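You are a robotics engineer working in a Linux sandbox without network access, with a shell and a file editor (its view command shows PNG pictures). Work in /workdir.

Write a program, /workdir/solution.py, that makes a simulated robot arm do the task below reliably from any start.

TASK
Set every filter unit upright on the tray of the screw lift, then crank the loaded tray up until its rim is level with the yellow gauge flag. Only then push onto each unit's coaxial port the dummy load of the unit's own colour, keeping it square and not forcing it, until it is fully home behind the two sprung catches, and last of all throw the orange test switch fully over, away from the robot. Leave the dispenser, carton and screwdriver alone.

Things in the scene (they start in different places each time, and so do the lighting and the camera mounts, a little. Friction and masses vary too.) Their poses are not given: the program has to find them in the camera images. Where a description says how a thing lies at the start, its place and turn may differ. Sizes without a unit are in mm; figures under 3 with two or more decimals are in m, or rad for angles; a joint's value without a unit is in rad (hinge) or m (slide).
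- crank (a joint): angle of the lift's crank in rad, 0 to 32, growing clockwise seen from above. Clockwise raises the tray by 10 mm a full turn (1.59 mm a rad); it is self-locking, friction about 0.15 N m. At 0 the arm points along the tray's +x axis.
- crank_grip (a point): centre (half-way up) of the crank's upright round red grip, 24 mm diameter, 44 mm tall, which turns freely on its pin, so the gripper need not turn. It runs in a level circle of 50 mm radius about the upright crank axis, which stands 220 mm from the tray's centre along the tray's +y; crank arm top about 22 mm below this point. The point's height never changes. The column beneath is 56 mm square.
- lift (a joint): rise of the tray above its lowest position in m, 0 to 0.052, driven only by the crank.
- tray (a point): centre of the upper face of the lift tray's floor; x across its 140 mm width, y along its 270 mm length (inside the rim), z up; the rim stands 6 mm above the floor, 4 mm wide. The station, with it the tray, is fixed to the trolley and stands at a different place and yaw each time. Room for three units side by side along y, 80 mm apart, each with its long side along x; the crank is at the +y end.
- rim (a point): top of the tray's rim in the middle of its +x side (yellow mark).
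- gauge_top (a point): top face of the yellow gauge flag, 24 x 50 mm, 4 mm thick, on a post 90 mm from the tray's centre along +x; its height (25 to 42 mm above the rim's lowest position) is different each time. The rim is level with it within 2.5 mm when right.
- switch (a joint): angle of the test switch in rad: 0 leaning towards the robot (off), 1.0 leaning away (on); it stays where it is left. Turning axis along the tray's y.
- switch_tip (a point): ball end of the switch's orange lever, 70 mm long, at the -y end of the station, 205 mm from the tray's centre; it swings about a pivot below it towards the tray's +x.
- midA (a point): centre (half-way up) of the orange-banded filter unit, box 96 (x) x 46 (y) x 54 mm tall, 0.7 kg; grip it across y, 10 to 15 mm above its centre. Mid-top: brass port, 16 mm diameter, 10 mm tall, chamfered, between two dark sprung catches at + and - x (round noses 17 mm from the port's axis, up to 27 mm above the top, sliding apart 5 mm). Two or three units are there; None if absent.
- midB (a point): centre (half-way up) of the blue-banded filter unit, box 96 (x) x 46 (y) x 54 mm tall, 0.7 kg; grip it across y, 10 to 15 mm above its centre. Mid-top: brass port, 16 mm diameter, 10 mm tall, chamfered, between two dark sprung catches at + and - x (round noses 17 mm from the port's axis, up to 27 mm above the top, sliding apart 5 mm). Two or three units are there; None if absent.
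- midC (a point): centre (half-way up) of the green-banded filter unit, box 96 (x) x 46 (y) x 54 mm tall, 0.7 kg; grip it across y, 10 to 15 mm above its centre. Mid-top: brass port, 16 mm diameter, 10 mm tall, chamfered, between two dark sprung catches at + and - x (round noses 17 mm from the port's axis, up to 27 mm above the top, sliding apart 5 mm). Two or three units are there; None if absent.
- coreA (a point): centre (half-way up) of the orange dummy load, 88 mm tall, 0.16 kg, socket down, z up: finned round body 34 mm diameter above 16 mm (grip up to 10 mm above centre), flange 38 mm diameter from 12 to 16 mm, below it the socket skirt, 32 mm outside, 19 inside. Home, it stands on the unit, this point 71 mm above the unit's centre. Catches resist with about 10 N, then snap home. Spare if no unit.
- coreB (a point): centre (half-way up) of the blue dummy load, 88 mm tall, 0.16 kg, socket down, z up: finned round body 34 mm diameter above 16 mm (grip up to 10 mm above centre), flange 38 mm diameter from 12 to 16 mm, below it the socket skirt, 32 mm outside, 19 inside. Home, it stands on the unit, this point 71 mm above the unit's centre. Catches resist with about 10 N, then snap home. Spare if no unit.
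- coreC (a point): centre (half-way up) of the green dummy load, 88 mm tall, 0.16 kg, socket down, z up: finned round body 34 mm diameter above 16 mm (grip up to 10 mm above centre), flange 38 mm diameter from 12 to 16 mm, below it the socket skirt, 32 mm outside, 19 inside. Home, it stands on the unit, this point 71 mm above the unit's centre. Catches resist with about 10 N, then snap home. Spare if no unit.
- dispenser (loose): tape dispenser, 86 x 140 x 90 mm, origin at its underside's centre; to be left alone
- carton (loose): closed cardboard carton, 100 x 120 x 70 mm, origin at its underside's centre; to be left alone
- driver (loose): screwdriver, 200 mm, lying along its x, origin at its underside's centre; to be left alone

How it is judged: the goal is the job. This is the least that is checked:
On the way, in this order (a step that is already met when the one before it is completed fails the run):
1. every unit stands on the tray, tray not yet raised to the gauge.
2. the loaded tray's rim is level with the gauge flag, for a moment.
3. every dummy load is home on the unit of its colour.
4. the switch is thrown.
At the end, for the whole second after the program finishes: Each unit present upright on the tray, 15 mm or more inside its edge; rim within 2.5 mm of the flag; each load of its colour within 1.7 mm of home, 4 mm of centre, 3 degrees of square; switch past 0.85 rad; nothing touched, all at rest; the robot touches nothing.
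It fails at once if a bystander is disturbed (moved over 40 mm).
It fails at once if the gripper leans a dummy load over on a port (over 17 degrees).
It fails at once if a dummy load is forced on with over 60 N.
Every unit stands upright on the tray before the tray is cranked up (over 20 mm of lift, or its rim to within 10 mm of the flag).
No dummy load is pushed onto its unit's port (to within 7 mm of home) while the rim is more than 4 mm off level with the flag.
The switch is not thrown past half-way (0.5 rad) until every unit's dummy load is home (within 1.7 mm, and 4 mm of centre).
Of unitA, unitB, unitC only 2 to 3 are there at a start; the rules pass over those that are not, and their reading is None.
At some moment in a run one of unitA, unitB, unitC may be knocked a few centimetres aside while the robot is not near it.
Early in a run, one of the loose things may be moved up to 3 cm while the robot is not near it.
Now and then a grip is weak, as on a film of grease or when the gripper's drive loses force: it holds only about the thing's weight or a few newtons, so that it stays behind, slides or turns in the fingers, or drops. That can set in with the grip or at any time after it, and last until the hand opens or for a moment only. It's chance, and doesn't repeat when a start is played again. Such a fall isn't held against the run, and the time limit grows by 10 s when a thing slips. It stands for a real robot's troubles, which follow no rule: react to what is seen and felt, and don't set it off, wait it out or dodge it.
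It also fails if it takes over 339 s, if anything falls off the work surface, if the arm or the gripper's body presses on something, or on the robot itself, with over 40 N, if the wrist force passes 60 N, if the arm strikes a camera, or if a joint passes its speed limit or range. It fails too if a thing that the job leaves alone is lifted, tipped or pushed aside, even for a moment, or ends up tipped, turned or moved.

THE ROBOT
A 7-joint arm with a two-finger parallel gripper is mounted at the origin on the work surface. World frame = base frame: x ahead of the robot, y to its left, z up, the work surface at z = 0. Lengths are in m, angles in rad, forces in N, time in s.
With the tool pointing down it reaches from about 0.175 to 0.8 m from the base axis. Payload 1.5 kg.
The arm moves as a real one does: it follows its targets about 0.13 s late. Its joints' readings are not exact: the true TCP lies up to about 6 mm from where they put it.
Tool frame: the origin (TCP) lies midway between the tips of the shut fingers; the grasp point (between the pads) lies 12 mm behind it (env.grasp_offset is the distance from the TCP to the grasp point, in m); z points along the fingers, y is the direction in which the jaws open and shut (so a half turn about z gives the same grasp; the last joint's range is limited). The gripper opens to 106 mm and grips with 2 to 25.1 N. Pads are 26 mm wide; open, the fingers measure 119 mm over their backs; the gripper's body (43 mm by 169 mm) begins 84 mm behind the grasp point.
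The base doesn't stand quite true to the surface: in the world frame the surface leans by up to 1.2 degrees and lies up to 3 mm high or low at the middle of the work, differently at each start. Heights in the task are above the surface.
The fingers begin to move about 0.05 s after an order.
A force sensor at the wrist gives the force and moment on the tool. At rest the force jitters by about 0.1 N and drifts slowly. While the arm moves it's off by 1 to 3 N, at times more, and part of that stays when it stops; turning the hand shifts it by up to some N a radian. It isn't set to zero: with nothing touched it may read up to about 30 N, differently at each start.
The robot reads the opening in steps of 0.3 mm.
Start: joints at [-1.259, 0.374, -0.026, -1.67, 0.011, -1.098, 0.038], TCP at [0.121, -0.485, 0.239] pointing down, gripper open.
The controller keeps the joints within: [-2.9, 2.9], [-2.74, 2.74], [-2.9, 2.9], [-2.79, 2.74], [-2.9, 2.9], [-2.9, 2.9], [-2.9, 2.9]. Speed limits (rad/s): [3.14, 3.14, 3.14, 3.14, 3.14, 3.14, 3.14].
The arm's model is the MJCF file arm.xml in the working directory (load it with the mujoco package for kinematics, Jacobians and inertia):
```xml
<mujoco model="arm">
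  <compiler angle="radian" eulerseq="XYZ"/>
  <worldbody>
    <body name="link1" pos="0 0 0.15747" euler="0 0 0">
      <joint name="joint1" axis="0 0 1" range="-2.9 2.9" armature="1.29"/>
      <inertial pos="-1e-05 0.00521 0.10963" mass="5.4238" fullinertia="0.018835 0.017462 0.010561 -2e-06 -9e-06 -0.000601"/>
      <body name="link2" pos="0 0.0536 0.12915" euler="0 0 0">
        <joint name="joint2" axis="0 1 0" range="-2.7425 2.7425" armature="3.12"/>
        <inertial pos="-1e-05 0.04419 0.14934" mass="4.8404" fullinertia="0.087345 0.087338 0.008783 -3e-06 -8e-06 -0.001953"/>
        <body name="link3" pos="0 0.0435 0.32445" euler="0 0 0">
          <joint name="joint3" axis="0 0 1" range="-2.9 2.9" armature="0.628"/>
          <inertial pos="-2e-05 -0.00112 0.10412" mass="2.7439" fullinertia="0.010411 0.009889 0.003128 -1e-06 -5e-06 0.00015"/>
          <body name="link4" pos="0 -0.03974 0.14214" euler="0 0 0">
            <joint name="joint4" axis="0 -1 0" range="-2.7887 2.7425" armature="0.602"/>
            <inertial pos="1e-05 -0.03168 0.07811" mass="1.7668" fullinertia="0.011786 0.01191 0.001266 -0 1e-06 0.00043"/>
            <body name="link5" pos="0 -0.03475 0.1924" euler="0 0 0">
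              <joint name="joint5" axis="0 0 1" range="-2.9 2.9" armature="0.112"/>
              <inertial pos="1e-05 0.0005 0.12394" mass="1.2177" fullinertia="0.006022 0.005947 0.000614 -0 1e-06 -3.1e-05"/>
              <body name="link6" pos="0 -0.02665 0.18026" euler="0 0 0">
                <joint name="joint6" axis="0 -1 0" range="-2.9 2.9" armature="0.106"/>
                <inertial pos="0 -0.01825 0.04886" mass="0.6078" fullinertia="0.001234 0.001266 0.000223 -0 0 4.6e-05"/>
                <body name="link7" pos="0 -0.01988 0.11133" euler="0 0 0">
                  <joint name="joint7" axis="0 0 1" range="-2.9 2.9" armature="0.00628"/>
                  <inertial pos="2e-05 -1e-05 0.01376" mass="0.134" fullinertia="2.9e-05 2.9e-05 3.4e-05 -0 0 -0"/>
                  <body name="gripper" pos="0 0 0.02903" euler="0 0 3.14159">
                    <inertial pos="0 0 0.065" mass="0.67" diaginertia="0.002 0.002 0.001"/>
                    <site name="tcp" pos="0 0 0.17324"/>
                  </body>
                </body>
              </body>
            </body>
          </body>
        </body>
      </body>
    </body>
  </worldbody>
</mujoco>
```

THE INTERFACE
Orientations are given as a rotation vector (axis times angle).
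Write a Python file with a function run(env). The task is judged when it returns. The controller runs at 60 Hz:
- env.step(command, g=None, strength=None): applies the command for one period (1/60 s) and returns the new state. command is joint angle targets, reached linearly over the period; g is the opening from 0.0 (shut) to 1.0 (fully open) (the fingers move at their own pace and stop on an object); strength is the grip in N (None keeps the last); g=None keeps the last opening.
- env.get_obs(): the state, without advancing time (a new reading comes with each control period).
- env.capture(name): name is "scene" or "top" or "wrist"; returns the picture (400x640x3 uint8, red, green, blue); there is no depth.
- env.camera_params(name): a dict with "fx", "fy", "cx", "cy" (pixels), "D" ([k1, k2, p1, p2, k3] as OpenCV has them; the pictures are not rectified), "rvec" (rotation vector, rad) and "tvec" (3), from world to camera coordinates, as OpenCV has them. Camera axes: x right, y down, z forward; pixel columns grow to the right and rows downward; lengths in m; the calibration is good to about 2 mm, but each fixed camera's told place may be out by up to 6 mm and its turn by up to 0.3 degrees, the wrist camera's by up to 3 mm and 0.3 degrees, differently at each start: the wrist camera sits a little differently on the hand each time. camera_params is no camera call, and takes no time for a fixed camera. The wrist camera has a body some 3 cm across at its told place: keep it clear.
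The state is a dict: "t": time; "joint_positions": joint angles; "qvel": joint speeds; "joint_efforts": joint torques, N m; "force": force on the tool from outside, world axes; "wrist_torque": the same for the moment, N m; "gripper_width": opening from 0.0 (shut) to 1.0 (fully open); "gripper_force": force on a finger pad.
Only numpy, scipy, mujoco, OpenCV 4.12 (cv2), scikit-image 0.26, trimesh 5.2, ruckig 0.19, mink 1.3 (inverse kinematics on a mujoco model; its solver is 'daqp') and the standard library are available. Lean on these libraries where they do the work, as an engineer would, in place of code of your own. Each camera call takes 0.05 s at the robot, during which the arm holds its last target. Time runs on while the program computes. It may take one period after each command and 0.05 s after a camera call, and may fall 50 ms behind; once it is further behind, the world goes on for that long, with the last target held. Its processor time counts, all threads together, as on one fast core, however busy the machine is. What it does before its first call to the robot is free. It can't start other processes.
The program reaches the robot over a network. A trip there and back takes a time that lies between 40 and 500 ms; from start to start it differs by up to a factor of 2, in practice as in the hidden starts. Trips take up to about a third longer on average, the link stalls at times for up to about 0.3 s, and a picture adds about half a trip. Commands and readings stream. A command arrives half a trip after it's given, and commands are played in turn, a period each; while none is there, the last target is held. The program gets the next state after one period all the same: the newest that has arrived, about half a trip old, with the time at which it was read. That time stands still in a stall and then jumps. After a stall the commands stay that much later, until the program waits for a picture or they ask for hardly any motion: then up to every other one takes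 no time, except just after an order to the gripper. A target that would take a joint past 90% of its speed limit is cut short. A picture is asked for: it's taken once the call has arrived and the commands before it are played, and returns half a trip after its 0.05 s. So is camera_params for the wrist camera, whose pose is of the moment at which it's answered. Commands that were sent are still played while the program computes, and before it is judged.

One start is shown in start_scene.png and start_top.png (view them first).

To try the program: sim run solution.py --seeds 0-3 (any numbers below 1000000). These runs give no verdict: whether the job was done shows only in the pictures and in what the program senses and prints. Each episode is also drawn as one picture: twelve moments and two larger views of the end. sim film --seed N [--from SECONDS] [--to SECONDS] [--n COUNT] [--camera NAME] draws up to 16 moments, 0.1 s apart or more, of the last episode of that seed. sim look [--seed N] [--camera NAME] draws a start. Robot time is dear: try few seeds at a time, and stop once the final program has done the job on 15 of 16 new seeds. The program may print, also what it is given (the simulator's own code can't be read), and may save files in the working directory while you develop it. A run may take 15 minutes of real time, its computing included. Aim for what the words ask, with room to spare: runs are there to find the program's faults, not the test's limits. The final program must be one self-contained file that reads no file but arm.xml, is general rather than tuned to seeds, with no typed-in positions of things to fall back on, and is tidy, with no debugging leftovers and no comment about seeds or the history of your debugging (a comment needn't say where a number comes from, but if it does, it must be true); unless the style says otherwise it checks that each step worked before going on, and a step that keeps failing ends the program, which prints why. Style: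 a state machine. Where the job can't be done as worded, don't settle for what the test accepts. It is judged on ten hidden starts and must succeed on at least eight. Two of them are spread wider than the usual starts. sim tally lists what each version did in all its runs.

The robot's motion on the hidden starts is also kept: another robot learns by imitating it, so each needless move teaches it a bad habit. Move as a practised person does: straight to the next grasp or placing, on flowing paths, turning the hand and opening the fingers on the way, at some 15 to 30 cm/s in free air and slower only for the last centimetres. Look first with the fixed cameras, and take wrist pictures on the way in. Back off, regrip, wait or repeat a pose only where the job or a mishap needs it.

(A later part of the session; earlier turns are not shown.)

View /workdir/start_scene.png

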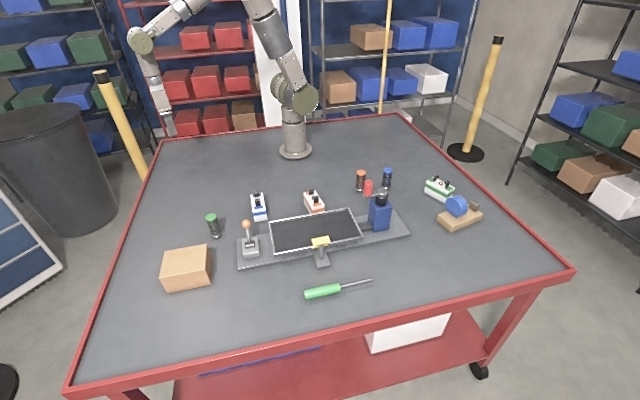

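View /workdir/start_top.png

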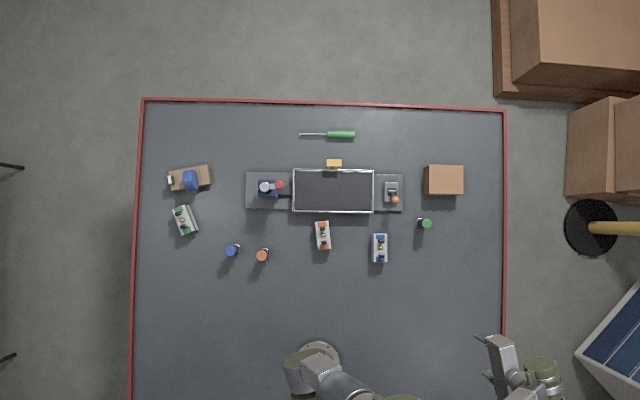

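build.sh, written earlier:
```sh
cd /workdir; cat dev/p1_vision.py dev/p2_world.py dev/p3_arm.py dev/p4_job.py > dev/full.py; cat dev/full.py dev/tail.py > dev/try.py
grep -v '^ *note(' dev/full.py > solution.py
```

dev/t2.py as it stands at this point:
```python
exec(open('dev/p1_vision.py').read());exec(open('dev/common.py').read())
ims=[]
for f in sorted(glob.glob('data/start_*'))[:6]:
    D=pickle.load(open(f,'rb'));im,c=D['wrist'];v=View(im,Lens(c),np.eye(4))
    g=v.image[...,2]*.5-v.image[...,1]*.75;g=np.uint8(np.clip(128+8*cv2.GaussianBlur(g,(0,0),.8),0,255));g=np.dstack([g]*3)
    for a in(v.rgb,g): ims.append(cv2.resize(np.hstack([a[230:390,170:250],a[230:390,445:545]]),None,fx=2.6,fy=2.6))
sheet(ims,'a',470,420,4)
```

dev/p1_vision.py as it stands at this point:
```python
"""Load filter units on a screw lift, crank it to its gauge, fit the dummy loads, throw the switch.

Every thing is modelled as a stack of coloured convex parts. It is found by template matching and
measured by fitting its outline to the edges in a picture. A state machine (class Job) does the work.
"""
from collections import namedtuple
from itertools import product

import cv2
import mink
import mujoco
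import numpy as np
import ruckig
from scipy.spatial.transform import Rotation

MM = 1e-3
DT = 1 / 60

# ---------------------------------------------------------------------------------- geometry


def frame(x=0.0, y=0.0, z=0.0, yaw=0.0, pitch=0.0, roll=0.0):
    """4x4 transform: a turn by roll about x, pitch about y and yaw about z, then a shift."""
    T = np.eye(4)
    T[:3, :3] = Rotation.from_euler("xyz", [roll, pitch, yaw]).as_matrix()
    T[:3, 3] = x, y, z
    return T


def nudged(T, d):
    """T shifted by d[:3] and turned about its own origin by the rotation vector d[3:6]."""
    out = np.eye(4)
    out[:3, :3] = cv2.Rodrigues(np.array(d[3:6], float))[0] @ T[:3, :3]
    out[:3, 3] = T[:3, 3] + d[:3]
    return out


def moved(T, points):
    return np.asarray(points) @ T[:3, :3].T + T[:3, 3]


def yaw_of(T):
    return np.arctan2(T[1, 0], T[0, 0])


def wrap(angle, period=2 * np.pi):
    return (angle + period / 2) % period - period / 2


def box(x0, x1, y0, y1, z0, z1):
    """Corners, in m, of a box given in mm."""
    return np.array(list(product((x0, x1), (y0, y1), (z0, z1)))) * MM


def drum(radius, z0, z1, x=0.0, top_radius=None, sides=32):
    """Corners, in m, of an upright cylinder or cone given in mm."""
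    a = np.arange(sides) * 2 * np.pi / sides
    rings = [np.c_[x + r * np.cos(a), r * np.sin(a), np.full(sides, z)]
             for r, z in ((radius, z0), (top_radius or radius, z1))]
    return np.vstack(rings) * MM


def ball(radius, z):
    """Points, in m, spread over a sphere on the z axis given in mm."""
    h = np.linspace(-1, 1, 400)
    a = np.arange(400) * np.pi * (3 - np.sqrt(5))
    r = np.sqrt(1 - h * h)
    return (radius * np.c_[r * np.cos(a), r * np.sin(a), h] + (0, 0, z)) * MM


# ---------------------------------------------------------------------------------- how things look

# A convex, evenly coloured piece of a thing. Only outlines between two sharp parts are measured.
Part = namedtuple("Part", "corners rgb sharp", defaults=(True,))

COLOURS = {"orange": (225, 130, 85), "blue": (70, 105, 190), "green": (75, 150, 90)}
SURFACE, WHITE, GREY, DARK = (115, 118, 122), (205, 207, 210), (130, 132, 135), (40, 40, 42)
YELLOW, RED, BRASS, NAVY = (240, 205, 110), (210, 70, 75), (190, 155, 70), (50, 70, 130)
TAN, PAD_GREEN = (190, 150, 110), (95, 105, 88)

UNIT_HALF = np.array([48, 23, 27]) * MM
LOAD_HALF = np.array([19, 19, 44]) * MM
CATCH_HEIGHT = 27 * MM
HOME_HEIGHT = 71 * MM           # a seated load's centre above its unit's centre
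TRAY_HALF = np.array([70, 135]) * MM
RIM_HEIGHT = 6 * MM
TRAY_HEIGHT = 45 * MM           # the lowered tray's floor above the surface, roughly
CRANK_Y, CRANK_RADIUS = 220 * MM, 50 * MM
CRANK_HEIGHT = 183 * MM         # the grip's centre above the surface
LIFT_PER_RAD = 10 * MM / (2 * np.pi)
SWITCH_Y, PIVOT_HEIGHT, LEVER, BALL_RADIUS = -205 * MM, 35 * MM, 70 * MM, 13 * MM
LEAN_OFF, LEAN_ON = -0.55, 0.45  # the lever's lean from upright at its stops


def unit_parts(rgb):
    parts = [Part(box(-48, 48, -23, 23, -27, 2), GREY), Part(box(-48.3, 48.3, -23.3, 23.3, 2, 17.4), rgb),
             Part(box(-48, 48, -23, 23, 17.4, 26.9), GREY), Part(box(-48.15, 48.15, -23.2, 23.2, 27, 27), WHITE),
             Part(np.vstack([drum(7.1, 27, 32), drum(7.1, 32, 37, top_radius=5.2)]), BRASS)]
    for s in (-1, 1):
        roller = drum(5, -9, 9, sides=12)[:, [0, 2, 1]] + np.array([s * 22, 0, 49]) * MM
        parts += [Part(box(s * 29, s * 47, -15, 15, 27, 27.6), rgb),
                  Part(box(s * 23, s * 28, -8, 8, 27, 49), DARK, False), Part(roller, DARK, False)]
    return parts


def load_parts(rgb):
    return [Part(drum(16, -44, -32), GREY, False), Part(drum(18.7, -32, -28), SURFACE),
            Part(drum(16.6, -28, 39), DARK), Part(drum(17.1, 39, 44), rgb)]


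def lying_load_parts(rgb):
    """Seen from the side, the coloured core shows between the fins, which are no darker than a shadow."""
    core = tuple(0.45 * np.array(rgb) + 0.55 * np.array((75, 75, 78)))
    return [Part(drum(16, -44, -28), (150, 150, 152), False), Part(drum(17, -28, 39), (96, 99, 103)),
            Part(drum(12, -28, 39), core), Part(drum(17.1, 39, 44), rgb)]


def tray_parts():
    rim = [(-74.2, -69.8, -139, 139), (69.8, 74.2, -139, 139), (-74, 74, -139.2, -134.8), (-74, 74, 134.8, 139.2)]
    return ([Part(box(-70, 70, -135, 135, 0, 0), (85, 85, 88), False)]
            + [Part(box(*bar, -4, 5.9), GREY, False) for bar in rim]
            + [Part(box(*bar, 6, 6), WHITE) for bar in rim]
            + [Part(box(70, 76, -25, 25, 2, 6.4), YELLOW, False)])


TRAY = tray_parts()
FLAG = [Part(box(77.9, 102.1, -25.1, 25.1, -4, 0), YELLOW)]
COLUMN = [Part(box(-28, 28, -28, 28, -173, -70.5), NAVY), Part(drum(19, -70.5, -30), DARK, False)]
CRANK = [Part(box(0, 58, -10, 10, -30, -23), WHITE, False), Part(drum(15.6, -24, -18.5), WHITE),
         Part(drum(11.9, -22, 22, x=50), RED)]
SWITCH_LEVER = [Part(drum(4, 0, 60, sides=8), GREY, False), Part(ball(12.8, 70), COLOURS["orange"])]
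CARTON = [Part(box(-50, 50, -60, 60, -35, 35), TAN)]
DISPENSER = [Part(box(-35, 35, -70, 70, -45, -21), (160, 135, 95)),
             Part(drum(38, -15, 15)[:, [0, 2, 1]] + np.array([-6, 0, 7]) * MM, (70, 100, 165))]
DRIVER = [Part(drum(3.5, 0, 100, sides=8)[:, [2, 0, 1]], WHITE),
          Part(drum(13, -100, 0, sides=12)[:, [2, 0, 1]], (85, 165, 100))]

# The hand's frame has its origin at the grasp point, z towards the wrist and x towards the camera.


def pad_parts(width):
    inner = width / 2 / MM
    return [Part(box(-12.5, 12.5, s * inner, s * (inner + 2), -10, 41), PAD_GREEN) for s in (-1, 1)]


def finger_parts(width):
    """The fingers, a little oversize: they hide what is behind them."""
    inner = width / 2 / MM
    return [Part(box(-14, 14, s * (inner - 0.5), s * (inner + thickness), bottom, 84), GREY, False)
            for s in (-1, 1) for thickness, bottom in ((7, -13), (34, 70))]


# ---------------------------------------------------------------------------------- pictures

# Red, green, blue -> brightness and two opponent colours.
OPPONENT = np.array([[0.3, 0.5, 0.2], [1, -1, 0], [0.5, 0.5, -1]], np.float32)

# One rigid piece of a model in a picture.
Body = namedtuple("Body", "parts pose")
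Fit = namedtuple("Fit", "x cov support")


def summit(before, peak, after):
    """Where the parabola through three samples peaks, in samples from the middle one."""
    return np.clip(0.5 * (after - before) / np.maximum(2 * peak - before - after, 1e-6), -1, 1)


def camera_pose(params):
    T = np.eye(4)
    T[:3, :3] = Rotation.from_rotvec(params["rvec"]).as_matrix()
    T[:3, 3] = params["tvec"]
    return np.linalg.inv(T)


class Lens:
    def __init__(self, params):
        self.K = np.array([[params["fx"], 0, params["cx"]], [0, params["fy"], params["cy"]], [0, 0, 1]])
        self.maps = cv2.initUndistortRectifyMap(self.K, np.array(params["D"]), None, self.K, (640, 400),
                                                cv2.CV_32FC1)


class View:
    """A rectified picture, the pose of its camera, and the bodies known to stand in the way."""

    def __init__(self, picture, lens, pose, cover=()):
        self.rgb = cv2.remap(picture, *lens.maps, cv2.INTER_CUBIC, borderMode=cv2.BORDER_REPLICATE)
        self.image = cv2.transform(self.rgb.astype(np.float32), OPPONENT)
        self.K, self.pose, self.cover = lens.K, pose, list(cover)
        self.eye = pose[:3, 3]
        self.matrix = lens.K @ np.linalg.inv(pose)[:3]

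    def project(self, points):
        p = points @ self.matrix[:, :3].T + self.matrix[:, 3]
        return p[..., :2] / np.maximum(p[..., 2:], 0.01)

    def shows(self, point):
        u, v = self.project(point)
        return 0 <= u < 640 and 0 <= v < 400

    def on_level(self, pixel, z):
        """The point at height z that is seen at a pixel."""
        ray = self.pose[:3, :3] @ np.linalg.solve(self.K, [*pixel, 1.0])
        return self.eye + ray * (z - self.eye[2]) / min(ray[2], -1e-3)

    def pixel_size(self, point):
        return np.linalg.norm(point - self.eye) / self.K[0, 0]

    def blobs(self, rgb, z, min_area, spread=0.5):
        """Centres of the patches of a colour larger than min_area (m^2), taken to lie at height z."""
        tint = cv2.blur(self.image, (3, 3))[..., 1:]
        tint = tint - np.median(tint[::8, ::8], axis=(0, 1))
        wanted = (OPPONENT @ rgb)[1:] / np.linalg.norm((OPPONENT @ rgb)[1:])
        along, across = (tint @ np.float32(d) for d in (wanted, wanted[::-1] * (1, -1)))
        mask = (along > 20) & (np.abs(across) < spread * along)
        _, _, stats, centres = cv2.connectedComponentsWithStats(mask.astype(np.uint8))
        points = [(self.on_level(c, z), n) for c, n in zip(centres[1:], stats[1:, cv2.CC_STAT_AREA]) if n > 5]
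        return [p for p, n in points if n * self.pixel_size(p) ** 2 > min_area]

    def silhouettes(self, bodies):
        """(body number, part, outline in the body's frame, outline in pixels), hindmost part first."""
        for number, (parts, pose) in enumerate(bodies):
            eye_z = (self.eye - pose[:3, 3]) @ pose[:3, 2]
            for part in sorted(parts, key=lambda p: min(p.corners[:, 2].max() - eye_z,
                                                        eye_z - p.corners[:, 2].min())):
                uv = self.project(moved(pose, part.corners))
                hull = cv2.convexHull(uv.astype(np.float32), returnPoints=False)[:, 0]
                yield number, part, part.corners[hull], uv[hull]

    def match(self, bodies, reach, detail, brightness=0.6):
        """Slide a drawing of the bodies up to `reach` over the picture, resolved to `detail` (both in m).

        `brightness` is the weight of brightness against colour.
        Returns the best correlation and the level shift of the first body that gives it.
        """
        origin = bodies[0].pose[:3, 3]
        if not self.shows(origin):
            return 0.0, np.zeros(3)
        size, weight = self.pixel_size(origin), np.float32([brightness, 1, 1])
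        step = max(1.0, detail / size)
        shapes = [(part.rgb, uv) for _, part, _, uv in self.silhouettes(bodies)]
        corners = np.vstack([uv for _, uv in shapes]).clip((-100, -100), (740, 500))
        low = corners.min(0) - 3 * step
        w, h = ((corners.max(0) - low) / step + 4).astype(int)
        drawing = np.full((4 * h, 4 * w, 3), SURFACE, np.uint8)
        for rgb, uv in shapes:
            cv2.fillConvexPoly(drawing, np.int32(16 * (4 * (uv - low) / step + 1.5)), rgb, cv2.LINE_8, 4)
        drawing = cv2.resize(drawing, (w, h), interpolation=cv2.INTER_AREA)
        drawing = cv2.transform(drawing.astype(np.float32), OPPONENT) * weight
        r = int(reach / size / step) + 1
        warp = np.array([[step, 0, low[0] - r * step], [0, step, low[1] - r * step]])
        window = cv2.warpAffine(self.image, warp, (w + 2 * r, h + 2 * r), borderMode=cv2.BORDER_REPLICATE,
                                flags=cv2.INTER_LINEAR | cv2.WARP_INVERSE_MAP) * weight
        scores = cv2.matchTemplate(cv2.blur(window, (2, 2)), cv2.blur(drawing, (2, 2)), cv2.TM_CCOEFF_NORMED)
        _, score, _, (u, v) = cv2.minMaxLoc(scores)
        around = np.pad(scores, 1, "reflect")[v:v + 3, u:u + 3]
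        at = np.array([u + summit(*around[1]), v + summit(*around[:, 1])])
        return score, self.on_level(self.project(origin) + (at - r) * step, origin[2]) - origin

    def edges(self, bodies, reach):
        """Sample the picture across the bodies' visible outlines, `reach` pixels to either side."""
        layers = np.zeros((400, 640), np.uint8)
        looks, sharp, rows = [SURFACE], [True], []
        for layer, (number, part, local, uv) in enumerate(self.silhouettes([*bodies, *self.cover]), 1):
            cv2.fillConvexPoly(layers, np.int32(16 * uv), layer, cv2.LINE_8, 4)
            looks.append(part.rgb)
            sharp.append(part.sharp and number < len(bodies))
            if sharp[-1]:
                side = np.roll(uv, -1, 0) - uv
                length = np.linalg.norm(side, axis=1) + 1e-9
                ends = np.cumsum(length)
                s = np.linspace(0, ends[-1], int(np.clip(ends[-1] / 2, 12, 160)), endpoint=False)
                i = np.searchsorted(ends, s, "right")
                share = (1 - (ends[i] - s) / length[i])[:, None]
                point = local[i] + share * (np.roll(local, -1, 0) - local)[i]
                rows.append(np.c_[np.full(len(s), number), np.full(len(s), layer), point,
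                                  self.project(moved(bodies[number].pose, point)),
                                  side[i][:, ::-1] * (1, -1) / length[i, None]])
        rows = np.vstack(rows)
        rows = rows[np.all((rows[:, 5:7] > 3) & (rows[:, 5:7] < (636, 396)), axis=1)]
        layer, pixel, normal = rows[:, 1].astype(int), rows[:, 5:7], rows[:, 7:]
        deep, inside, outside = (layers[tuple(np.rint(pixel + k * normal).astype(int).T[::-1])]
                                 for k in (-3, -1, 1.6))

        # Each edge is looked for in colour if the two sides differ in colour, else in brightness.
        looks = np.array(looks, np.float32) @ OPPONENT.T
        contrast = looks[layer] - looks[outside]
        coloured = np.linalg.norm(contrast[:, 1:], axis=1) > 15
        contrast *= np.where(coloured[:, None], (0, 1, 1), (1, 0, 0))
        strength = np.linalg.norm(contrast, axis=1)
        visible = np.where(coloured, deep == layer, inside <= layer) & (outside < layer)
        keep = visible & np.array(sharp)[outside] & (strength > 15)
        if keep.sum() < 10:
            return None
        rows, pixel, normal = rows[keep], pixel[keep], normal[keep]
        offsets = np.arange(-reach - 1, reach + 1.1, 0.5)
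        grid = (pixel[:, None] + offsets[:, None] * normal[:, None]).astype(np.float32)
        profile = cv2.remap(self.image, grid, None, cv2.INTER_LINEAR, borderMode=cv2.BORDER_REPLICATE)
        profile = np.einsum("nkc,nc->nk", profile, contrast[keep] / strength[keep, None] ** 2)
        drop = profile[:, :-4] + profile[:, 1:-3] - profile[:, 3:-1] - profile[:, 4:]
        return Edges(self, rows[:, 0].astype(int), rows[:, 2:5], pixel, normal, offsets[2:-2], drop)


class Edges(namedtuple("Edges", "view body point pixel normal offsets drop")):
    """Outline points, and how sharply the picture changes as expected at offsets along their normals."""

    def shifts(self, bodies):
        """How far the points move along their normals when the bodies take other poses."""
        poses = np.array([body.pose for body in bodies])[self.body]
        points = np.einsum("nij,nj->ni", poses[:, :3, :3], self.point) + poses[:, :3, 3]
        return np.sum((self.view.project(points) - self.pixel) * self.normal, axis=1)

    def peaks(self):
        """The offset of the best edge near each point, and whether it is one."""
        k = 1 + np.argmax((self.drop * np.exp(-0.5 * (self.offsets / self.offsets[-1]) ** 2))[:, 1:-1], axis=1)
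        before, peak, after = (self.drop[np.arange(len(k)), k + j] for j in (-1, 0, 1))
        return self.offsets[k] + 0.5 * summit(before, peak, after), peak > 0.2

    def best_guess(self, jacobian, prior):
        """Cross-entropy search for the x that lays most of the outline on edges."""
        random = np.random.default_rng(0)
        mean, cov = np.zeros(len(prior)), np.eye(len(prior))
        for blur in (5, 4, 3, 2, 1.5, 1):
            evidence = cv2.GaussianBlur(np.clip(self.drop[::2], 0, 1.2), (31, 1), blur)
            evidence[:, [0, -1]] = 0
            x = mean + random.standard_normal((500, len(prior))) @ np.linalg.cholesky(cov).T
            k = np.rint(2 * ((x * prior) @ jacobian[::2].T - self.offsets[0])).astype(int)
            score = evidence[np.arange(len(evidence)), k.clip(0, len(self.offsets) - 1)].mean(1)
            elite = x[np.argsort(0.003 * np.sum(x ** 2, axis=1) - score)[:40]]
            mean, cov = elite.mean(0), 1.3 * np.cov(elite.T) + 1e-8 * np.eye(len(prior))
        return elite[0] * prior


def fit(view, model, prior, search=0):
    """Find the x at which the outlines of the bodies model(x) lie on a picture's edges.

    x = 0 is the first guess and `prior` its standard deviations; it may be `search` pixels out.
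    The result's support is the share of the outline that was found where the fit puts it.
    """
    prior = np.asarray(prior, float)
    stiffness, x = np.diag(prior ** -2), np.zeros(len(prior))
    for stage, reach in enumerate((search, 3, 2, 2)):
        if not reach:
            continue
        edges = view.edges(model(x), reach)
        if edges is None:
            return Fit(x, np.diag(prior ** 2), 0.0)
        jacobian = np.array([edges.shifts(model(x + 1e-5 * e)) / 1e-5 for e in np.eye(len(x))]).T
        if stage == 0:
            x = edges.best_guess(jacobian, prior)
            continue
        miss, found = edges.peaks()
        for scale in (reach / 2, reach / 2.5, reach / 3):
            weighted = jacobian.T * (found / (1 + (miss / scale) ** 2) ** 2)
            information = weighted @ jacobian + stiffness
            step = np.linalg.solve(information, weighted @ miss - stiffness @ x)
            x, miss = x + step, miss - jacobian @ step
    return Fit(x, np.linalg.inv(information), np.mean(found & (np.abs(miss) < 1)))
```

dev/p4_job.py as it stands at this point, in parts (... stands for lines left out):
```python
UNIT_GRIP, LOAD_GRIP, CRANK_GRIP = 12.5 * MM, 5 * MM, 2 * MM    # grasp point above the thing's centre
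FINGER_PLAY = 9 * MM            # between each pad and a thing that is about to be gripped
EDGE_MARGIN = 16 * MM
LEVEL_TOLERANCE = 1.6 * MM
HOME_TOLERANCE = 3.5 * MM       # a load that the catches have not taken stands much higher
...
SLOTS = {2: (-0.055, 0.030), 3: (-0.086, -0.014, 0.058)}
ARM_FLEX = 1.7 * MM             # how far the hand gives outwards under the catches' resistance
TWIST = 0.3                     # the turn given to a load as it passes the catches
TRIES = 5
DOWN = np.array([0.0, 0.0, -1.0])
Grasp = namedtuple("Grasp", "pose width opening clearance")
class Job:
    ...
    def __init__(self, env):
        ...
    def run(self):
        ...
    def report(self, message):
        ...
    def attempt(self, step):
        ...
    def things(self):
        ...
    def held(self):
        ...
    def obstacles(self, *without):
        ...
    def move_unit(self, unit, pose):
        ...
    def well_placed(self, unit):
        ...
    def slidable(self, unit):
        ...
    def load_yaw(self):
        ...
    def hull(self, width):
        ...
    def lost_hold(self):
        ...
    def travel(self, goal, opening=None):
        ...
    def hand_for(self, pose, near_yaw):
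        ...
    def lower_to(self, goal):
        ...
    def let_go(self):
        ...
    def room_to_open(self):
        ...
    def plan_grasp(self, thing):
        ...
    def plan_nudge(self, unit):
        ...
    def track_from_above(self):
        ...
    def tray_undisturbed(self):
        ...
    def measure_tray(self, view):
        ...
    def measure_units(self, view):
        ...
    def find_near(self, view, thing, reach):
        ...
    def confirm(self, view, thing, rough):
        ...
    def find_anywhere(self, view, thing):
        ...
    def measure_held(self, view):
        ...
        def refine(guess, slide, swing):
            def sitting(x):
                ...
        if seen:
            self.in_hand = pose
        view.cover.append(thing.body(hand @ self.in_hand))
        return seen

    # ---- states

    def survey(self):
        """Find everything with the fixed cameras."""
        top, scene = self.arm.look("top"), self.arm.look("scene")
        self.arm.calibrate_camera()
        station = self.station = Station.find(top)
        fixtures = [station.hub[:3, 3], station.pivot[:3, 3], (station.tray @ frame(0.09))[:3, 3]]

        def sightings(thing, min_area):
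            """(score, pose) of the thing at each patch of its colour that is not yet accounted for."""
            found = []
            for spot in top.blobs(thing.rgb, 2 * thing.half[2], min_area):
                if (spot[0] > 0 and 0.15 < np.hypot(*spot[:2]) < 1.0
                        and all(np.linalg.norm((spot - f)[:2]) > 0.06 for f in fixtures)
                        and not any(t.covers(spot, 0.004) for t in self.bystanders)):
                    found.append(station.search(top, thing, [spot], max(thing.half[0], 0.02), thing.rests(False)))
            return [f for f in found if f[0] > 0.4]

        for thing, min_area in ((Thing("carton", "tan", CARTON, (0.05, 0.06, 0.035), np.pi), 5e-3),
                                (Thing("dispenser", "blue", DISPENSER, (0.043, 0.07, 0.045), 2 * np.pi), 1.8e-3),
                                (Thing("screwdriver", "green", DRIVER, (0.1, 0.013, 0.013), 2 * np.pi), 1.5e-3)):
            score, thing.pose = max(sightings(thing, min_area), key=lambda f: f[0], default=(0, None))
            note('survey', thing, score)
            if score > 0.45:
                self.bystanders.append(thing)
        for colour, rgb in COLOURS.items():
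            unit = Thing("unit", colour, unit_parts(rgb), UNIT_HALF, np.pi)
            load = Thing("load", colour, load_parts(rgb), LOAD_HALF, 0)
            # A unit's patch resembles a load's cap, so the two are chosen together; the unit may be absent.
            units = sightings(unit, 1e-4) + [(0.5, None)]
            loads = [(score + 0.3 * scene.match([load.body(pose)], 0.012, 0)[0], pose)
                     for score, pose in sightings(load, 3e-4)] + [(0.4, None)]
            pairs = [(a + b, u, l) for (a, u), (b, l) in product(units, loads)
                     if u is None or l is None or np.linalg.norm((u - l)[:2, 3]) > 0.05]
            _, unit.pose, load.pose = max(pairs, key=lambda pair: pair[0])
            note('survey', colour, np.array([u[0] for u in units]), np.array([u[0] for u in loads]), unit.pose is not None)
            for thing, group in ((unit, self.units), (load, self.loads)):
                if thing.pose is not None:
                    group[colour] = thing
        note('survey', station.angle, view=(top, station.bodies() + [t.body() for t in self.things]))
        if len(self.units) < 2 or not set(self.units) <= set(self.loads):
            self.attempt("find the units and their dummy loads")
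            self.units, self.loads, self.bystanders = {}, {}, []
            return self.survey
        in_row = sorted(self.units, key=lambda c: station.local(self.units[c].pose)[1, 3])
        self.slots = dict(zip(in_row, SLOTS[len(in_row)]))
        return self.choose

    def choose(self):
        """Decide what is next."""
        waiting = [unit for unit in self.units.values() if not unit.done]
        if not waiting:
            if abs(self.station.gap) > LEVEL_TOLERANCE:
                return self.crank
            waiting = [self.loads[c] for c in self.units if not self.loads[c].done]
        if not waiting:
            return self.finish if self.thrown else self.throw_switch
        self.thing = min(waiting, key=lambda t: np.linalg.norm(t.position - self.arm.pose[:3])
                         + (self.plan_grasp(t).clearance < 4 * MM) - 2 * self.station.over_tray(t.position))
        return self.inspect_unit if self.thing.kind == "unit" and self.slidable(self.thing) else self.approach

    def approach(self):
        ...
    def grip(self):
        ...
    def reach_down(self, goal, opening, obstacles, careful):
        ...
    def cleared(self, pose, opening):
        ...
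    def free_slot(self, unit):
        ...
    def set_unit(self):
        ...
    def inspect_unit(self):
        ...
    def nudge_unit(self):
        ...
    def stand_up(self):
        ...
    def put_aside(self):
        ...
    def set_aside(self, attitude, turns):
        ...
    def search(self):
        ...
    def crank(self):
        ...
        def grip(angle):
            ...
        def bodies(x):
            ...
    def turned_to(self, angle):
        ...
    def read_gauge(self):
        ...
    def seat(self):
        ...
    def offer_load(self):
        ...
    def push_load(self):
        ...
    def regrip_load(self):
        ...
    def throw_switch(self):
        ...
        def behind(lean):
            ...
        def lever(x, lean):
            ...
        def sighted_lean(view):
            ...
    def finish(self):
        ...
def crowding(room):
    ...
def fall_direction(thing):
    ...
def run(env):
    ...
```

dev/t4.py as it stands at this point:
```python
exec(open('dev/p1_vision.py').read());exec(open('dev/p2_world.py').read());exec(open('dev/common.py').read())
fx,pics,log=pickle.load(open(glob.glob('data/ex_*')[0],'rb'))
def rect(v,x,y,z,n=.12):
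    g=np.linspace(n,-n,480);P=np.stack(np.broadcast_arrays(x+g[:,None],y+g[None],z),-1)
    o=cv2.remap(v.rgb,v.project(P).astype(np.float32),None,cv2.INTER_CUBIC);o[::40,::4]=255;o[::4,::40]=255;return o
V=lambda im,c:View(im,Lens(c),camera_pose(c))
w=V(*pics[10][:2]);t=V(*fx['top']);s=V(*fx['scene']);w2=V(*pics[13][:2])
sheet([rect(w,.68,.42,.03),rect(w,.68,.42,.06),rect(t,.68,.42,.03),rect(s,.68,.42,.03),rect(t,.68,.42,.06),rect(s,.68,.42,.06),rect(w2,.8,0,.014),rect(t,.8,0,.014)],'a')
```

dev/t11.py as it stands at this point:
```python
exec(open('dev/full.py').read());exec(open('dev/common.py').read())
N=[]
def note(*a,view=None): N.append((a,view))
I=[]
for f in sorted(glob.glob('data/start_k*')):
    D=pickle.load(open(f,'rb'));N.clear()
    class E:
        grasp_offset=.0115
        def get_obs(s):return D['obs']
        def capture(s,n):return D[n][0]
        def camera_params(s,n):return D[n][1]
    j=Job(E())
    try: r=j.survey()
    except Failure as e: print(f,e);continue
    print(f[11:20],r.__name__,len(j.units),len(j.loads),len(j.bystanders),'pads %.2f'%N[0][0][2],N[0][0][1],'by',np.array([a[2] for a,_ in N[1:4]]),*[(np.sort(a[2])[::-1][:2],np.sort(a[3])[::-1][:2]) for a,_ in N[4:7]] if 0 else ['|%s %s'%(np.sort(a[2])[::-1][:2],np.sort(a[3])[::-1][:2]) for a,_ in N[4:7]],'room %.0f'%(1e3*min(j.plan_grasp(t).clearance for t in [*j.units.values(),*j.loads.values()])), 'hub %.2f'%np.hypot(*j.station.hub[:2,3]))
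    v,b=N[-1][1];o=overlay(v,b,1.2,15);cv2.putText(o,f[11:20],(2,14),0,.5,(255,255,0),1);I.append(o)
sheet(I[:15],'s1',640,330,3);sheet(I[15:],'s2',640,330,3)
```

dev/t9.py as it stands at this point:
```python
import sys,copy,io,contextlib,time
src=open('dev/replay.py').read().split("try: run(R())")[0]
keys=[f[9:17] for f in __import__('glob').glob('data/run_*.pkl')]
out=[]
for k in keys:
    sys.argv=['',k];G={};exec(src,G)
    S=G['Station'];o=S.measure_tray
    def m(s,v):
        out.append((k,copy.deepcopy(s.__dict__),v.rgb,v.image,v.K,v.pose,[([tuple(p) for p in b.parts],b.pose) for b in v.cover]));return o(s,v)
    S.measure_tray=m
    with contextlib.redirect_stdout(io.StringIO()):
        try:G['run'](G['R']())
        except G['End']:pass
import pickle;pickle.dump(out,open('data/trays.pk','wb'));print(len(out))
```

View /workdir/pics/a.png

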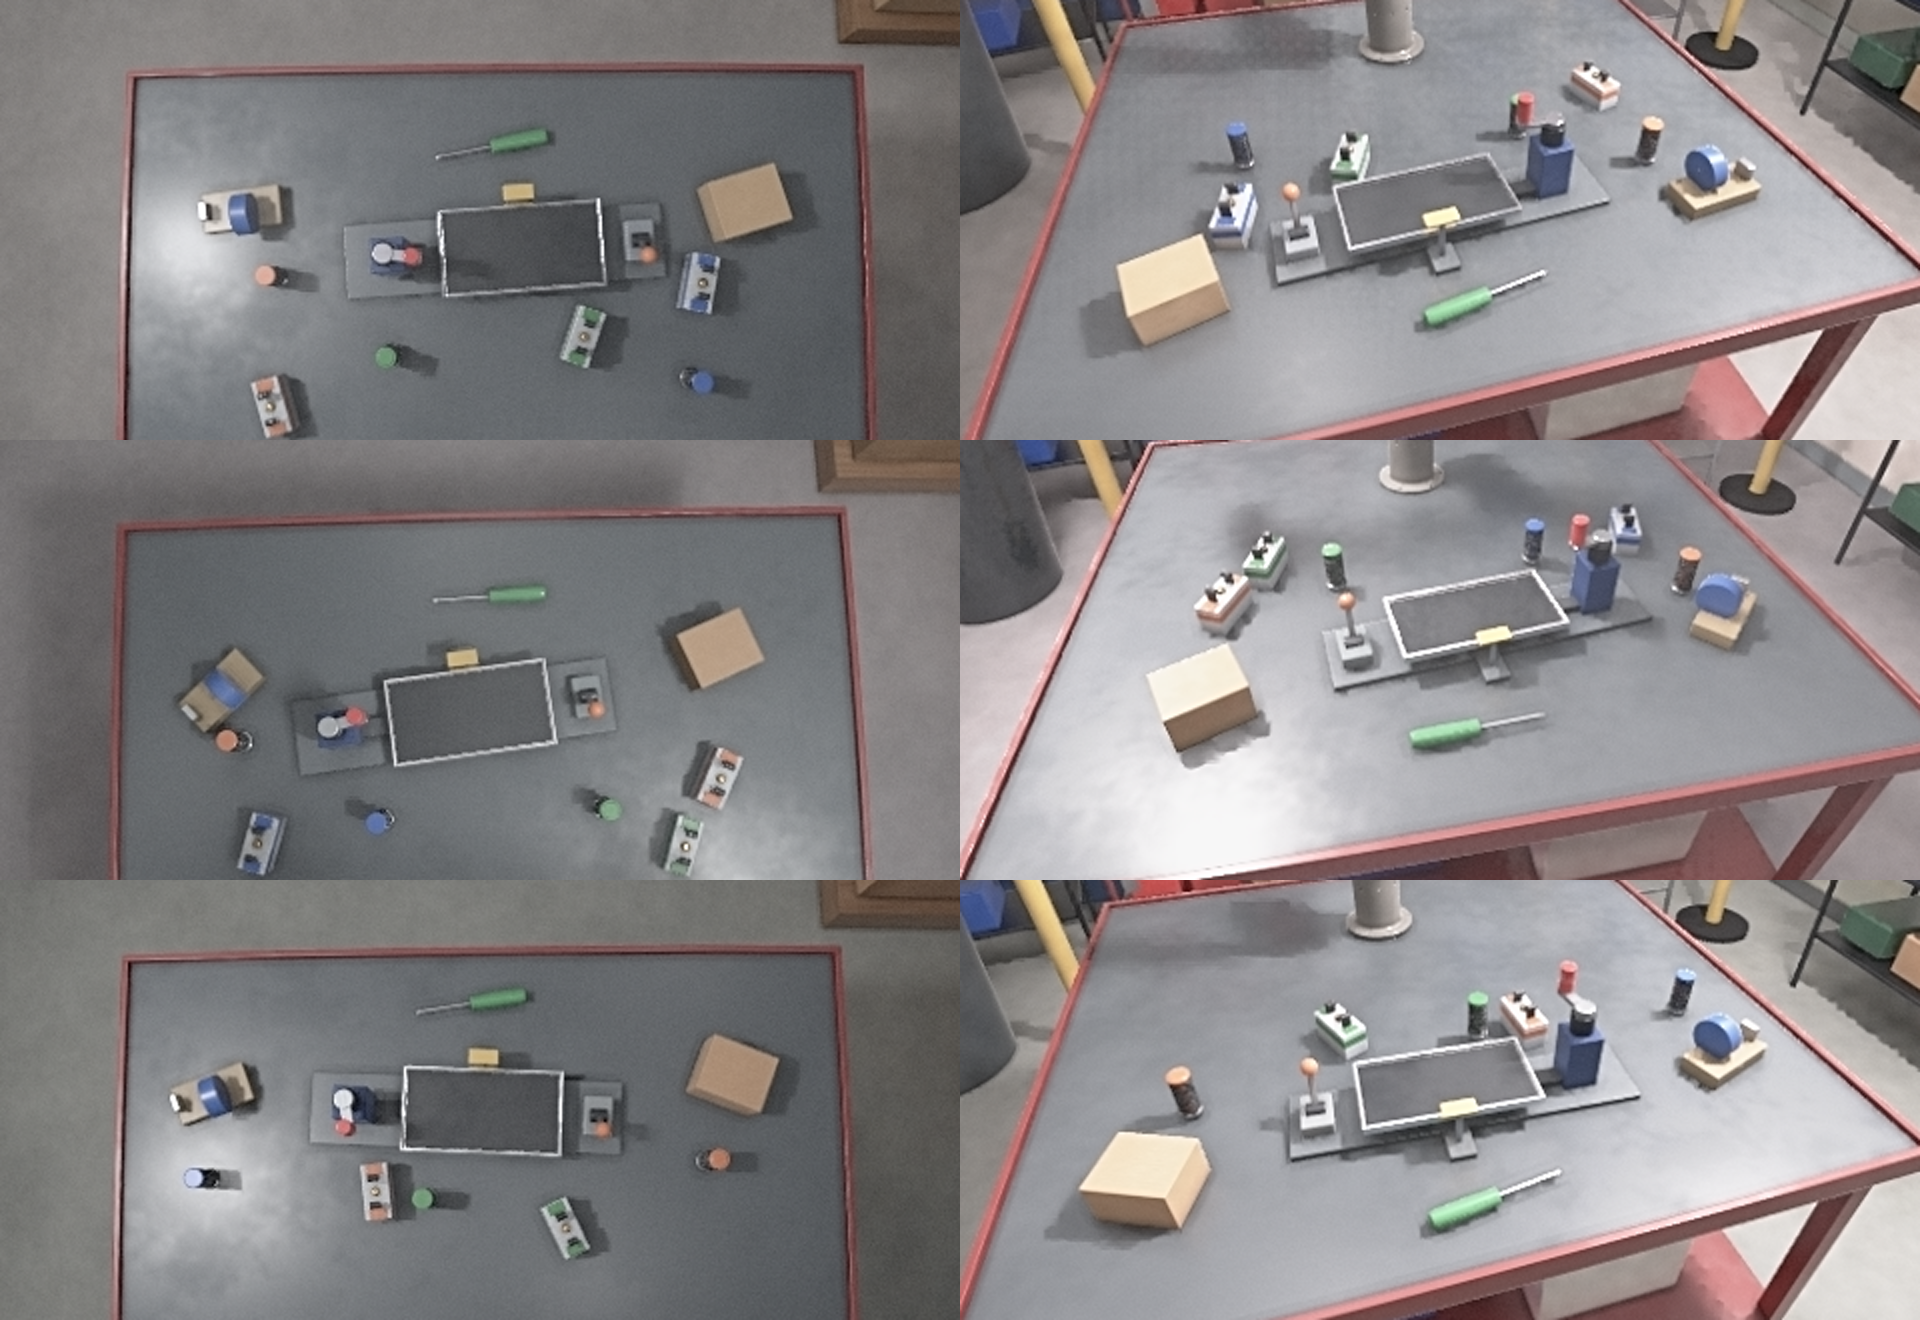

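```bash
cd /workdir && cp -r dev dev_bak1 && cat > dev/e14.py <<'EOF'
exec(open('dev/ed.py').read())
sub('p1_vision.py',
("""        drawing = np.full((4 * h, 4 * w, 3), SURFACE, np.uint8)
        for rgb, uv in shapes:
            cv2.fillConvexPoly(drawing, np.int32(16 * (4 * (uv - low) / step + 1.5)), rgb, cv2.LINE_8, 4)
        drawing = cv2.resize(drawing, (w, h), interpolation=cv2.INTER_AREA)
        drawing = cv2.transform(drawing.astype(np.float32), OPPONENT) * weight
""","""        drawing = np.full((4 * h, 4 * w, 3), ground, np.uint8)
        for rgb, uv in shapes:
            cv2.fillConvexPoly(drawing, np.int32(16 * (4 * (uv - low) / step + 1.5)), rgb, cv2.LINE_8, 4)
        drawing = cv2.resize(drawing, (w, h), interpolation=cv2.INTER_AREA)
        drawing = cv2.transform(drawing.astype(np.float32), OPPONENT) * weight
"""),
("        size, weight = self.pixel_size(origin), np.float32([brightness, 1, 1])\n",
 "        size, weight = self.pixel_size(origin), np.float32([brightness, 1, 1])\n        u, v = self.project(origin).astype(int) // 4\n        ground = SURFACE if self.ground is None else self.ground[v, u]\n"),
("        self.eye = pose[:3, 3]\n","        self.eye = pose[:3, 3]\n        self.ground = None\n"),
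("    def project(self, points):",'''    def sample_ground(self):
        """From now on draw things on the background they really have, which glare makes much brighter."""
        self.ground = cv2.medianBlur(cv2.resize(self.rgb, (160, 100), interpolation=cv2.INTER_AREA), 15)

    def project(self, points):'''))
rep('p4_job.py','    def survey(self):','    def choose(self):','''    def survey(self):
        """Find everything with the fixed cameras."""
        top, scene = self.arm.look("top"), self.arm.look("scene")
        self.arm.calibrate_camera()
        station = self.station = Station.find(top)
        offset = scene.match(station.bodies(), 0.03, 0)[1]
        scene = scene.shifted(-offset)
        top.sample_ground(); scene.sample_ground()
        wanted = [Thing("carton", "tan", CARTON, (0.05, 0.06, 0.035), np.pi),
                  Thing("dispenser", "blue", DISPENSER, (0.043, 0.07, 0.045), 2 * np.pi),
                  Thing("screwdriver", "green", DRIVER, (0.1, 0.013, 0.013), 2 * np.pi)]
        for colour, rgb in COLOURS.items():
            wanted += [Thing("unit", colour, unit_parts(rgb), UNIT_HALF, np.pi),
                       Thing("load", colour, load_parts(rgb), LOAD_HALF, 0)]
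        sightings = [(*sighting, thing) for thing in wanted for sighting in station.sightings(thing, top, scene)]
        found = []
        for score, pose, thing in sorted(sightings, key=lambda s: -s[0]):
            free = thing.pose is None and not any(t.covers(pose[:3, 3], 0.015) for t in found)
            note('survey', thing, score, thing.pose is None, free)
            if score > 0.42 and free:
                thing.pose = pose
                found.append(thing)
        self.units, self.loads = ({t.colour: t for t in found if t.kind == kind} for kind in ("unit", "load"))
        self.bystanders = [t for t in found if t.kind not in ("unit", "load")]
        note('survey', station.angle, view=(top, station.bodies() + [t.body() for t in self.things]))
        if len(self.units) < 2 or not set(self.units) <= set(self.loads):
            self.attempt("find the units and their dummy loads")
            return self.survey
        in_row = sorted(self.units, key=lambda c: station.local(self.units[c].pose)[1, 3])
        self.slots = dict(zip(in_row, SLOTS[len(in_row)]))
        return self.choose

''')
sub('p1_vision.py',("    def sample_ground(self):",'''    def shifted(self, shift):
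        self.pose = frame(*shift) @ self.pose
        self.eye = self.pose[:3, 3]
        self.matrix = self.K @ np.linalg.inv(self.pose)[:3]
        return self

    def sample_ground(self):'''))
open('dev/p2_world.py','a').write('''
    def sightings(self, thing, top, scene):
        """(score, pose) of a thing standing at each patch of its colour; the score counts both cameras."""
        fixtures = [self.hub[:3, 3], self.pivot[:3, 3], (self.tray @ frame(0.09))[:3, 3]]
        least_area = 1e-3 if max(thing.half) > 0.05 else 0.6e-4
        spots = []
        for view, other in ((top, scene), (scene, top)):
            for spot in view.blobs(thing.rgb, 1.7 * thing.half[2], least_area):
                if (spot[0] > 0 and 0.15 < np.hypot(*spot[:2]) < 1.0
                        and all(np.linalg.norm((spot - f)[:2]) > 0.06 for f in fixtures)
                        and all(np.linalg.norm((spot - s)[:2]) > 0.02 for s in spots)):
                    spots.append(spot)
                    score, pose = self.search(view, thing, [spot], max(thing.half[0], 0.025), thing.rests(False))
                    second, shift = other.match([thing.body(pose)], 0.012, 0)
                    if other is top and second > 0.4:
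                        pose = nudged(pose, [*shift, 0, 0, 0])
                    yield 0.7 * max(score, second) + 0.3 * min(score, second), pose
''')
EOF
python dev/e14.py; sh dev/build.sh
cat > dev/t11.py <<'EOF'
import time
exec(open('dev/full.py').read());exec(open('dev/common.py').read())
N=[]
def note(*a,view=None): N.append((a,view))
I=[];Ds=[(f[11:20],pickle.load(open(f,'rb'))) for f in sorted(glob.glob('data/start_k*'))]
for f in sorted(glob.glob('data/run_*')):
    L=pickle.load(open(f,'rb'));D={'obs':L[0][2]}
    for c in('top','scene','wrist'): D[c]=[next(r for n,a,r in L if n==m and a==(c,)) for m in('capture','camera_params')]
    Ds.append((f[9:17],D))
for k,D in Ds:
    N.clear()
    class E:
        grasp_offset=.0115
        def get_obs(s):return D['obs']
        def capture(s,n):return D[n][0]
        def camera_params(s,n):return D[n][1]
    j=Job(E());t=time.process_time()
    try: r=j.survey()
    except Failure as e: print(k,e);continue
    t=time.process_time()-t
    S=[a for a,_ in N if a[0]=='survey' and len(a)==5];acc={};fal=[]
    for _,th,s,new,free in S:
        if free and s>.42: acc[th]=s
        elif free or th in acc and not any(0 for _ in ()) and False: fal.append((th.kind,round(s,2)))
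    rival=[(round(s,2),str(th)) for _,th,s,new,free in S if new and not free][:1]
    print(k,r.__name__,len(j.units),len(j.loads),len(j.bystanders),'%.2fs'%t,len(S),{kd:round(min([s for t_,s in acc.items() if t_.kind==kd],default=0),2) for kd in('unit','load','carton','dispenser','screwdriver')}.values(),'rejected',fal[:1],'blocked',rival)
    v,b=N[-1][1];o=overlay(v,b,1,15);cv2.putText(o,k,(2,14),0,.5,(255,255,0),1);I.append(o)
sheet(I,'s1',380,215,5)
EOF
python dev/t11.py
```

```text
k00196854 choose 3 3 3 1.40s 62 dict_values([0.6, 0.62, 0.79, 0.58, 0.76]) rejected [] blocked []
k00648028 choose 3 3 3 1.81s 71 dict_values([0.57, 0.8, 0.61, 0.82, 0.77]) rejected [] blocked []
k00844146 choose 2 3 3 1.53s 63 dict_values([0.44, 0.81, 0.88, 0.61, 0.8]) rejected [('unit', 0.25)] blocked [(0.3, 'the green unit')]
k00893188 choose 3 3 3 1.71s 66 dict_values([0.6, 0.77, 0.49, 0.78, 0.76]) rejected [] blocked []
k01058301 choose 2 3 3 1.74s 60 dict_values([0.69, 0.77, 0.69, 0.81, 0.66]) rejected [('unit', 0.25)] blocked [(0.22, 'the green unit')]
k01356795 choose 3 3 3 1.73s 64 dict_values([0.54, 0.68, 0.58, 0.8, 0.81]) rejected [] blocked []
k01716909 choose 3 3 3 1.76s 64 dict_values([0.57, 0.77, 0.84, 0.75, 0.71]) rejected [] blocked []
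k01840796 choose 2 3 3 1.35s 56 dict_values([0.61, 0.78, 0.65, 0.77, 0.76]) rejected [('unit', 0.39)] blocked [(0.36, 'the blue unit')]
k02762406 choose 2 3 3 1.49s 58 dict_values([0.66, 0.78, 0.69, 0.76, 0.68]) rejected [('unit', 0.37)] blocked [(0.34, 'the orange unit')]
k03121793 choose 2 3 3 1.72s 59 dict_values([0.6, 0.63, 0.79, 0.65, 0.66]) rejected [('unit', 0.36)] blocked [(0.31, 'the blue unit')]
k03219401 choose 3 3 3 1.41s 64 dict_values([0.53, 0.75, 0.86, 0.56, 0.77]) rejected [] blocked []
k03738279 choose 2 3 3 1.64s 64 dict_values([0.67, 0.65, 0.8, 0.67, 0.68]) rejected [('unit', 0.38)] blocked [(0.36, 'the orange unit')]
k04059830 choose 2 3 3 1.62s 57 dict_values([0.66, 0.81, 0.61, 0.81, 0.68]) rejected [('unit', 0.33)] blocked [(0.37, 'the blue unit')]
k04618026 choose 2 3 3 1.34s 57 dict_values([0.65, 0.74, 0.77, 0.59, 0.77]) rejected [] blocked [(0.37, 'the blue unit')]
k05918071 choose 3 3 3 1.50s 59 dict_values([0.65, 0.75, 0.79, 0.75, 0.71]) rejected [] blocked []
k06194321 choose 2 3 3 1.56s 57 dict_values([0.65, 0.83, 0.69, 0.7, 0.67]) rejected [('unit', 0.35)] blocked [(0.37, 'the blue unit')]
k07256187 choose 2 3 3 1.73s 66 dict_values([0.54, 0.8, 0.64, 0.82, 0.76]) rejected [('unit', 0.26)] blocked [(0.28, 'the green unit')]
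k07406182 choose 2 3 3 1.63s 66 dict_values([0.69, 0.8, 0.69, 0.78, 0.6]) rejected [('unit', 0.31)] blocked [(0.36, 'the blue unit')]
k07509902 choose 3 3 3 1.69s 67 dict_values([0.6, 0.76, 0.78, 0.8, 0.69]) rejected [] blocked []
k07718581 choose 2 3 3 1.56s 60 dict_values([0.59, 0.77, 0.58, 0.81, 0.68]) rejected [('unit', 0.38)] blocked [(0.37, 'the blue unit')]
k08253543 choose 2 3 3 1.57s 59 dict_values([0.69, 0.79, 0.77, 0.75, 0.8]) rejected [('unit', 0.26)] blocked [(0.29, 'the green unit')]
k08719899 choose 3 3 3 1.64s 66 dict_values([0.56, 0.78, 0.76, 0.59, 0.74]) rejected [] blocked []
k08807670 choose 2 3 3 1.53s 55 dict_values([0.68, 0.79, 0.76, 0.72, 0.78]) rejected [('unit', 0.31)] blocked [(0.31, 'the green unit')]
k09328490 choose 3 3 3 1.45s 55 dict_values([0.42, 0.83, 0.62, 0.79, 0.68]) rejected [] blocked []
k10838709 choose 3 3 3 1.72s 64 dict_values([0.59, 0.83, 0.67, 0.81, 0.73]) rejected [] blocked []
k12030244 choose 3 3 3 1.43s 61 dict_values([0.62, 0.6, 0.82, 0.57, 0.78]) rejected [] blocked []
k13517165 choose 3 3 3 1.41s 57 dict_values([0.47, 0.69, 0.7, 0.75, 0.77]) rejected [] blocked []
k14415131 choose 2 3 3 1.77s 59 dict_values([0.51, 0.8, 0.62, 0.79, 0.78]) rejected [('unit', 0.29)] blocked [(0.29, 'the green unit')]
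k15433843 choose 2 3 3 1.54s 63 dict_values([0.52, 0.77, 0.82, 0.64, 0.72]) rejected [('unit', 0.24)] blocked [(0.44, 'the green unit')]
k17078535 choose 3 3 3 1.63s 59 dict_values([0.65, 0.82, 0.73, 0.74, 0.69]) rejected [] blocked []
00237089 choose 3 3 3 1.48s 63 dict_values([0.67, 0.73, 0.66, 0.79, 0.76]) rejected [] blocked []
00498635 choose 2 3 3 1.45s 60 dict_values([0.74, 0.76, 0.87, 0.6, 0.79]) rejected [('unit', 0.41)] blocked [(0.33, 'the green unit')]
01966361 choose 2 3 3 1.61s 58 dict_values([0.67, 0.81, 0.81, 0.66, 0.69]) rejected [('unit', 0.26)] blocked [(0.28, 'the green unit')]
03020539 choose 3 3 3 1.74s 66 dict_values([0.55, 0.76, 0.8, 0.59, 0.78]) rejected [] blocked []
03115144 choose 3 3 3 1.53s 63 dict_values([0.62, 0.76, 0.86, 0.69, 0.65]) rejected [] blocked []
03611806 choose 3 3 3 1.49s 69 dict_values([0.68, 0.77, 0.77, 0.69, 0.64]) rejected [] blocked []
04297344 choose 2 3 3 1.35s 57 dict_values([0.67, 0.77, 0.84, 0.64, 0.73]) rejected [('unit', 0.35)] blocked [(0.31, 'the blue unit')]
06095766 choose 3 3 3 1.88s 71 dict_values([0.55, 0.65, 0.79, 0.62, 0.75]) rejected [] blocked []
06684124 choose 3 3 3 1.69s 68 dict_values([0.57, 0.74, 0.87, 0.61, 0.78]) rejected [] blocked []
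06758138 choose 3 3 3 1.61s 63 dict_values([0.67, 0.65, 0.78, 0.64, 0.78]) rejected [] blocked []
06823136 choose 2 3 3 1.64s 56 dict_values([0.69, 0.79, 0.78, 0.7, 0.7]) rejected [('unit', 0.33)] blocked [(0.4, 'the orange unit')]
13788718 choose 2 3 3 1.83s 58 dict_values([0.6, 0.76, 0.67, 0.8, 0.72]) rejected [('unit', 0.27)] blocked [(0.38, 'the green unit')]
15117765 choose 3 3 3 1.69s 67 dict_values([0.64, 0.77, 0.77, 0.76, 0.65]) rejected [] blocked []
```

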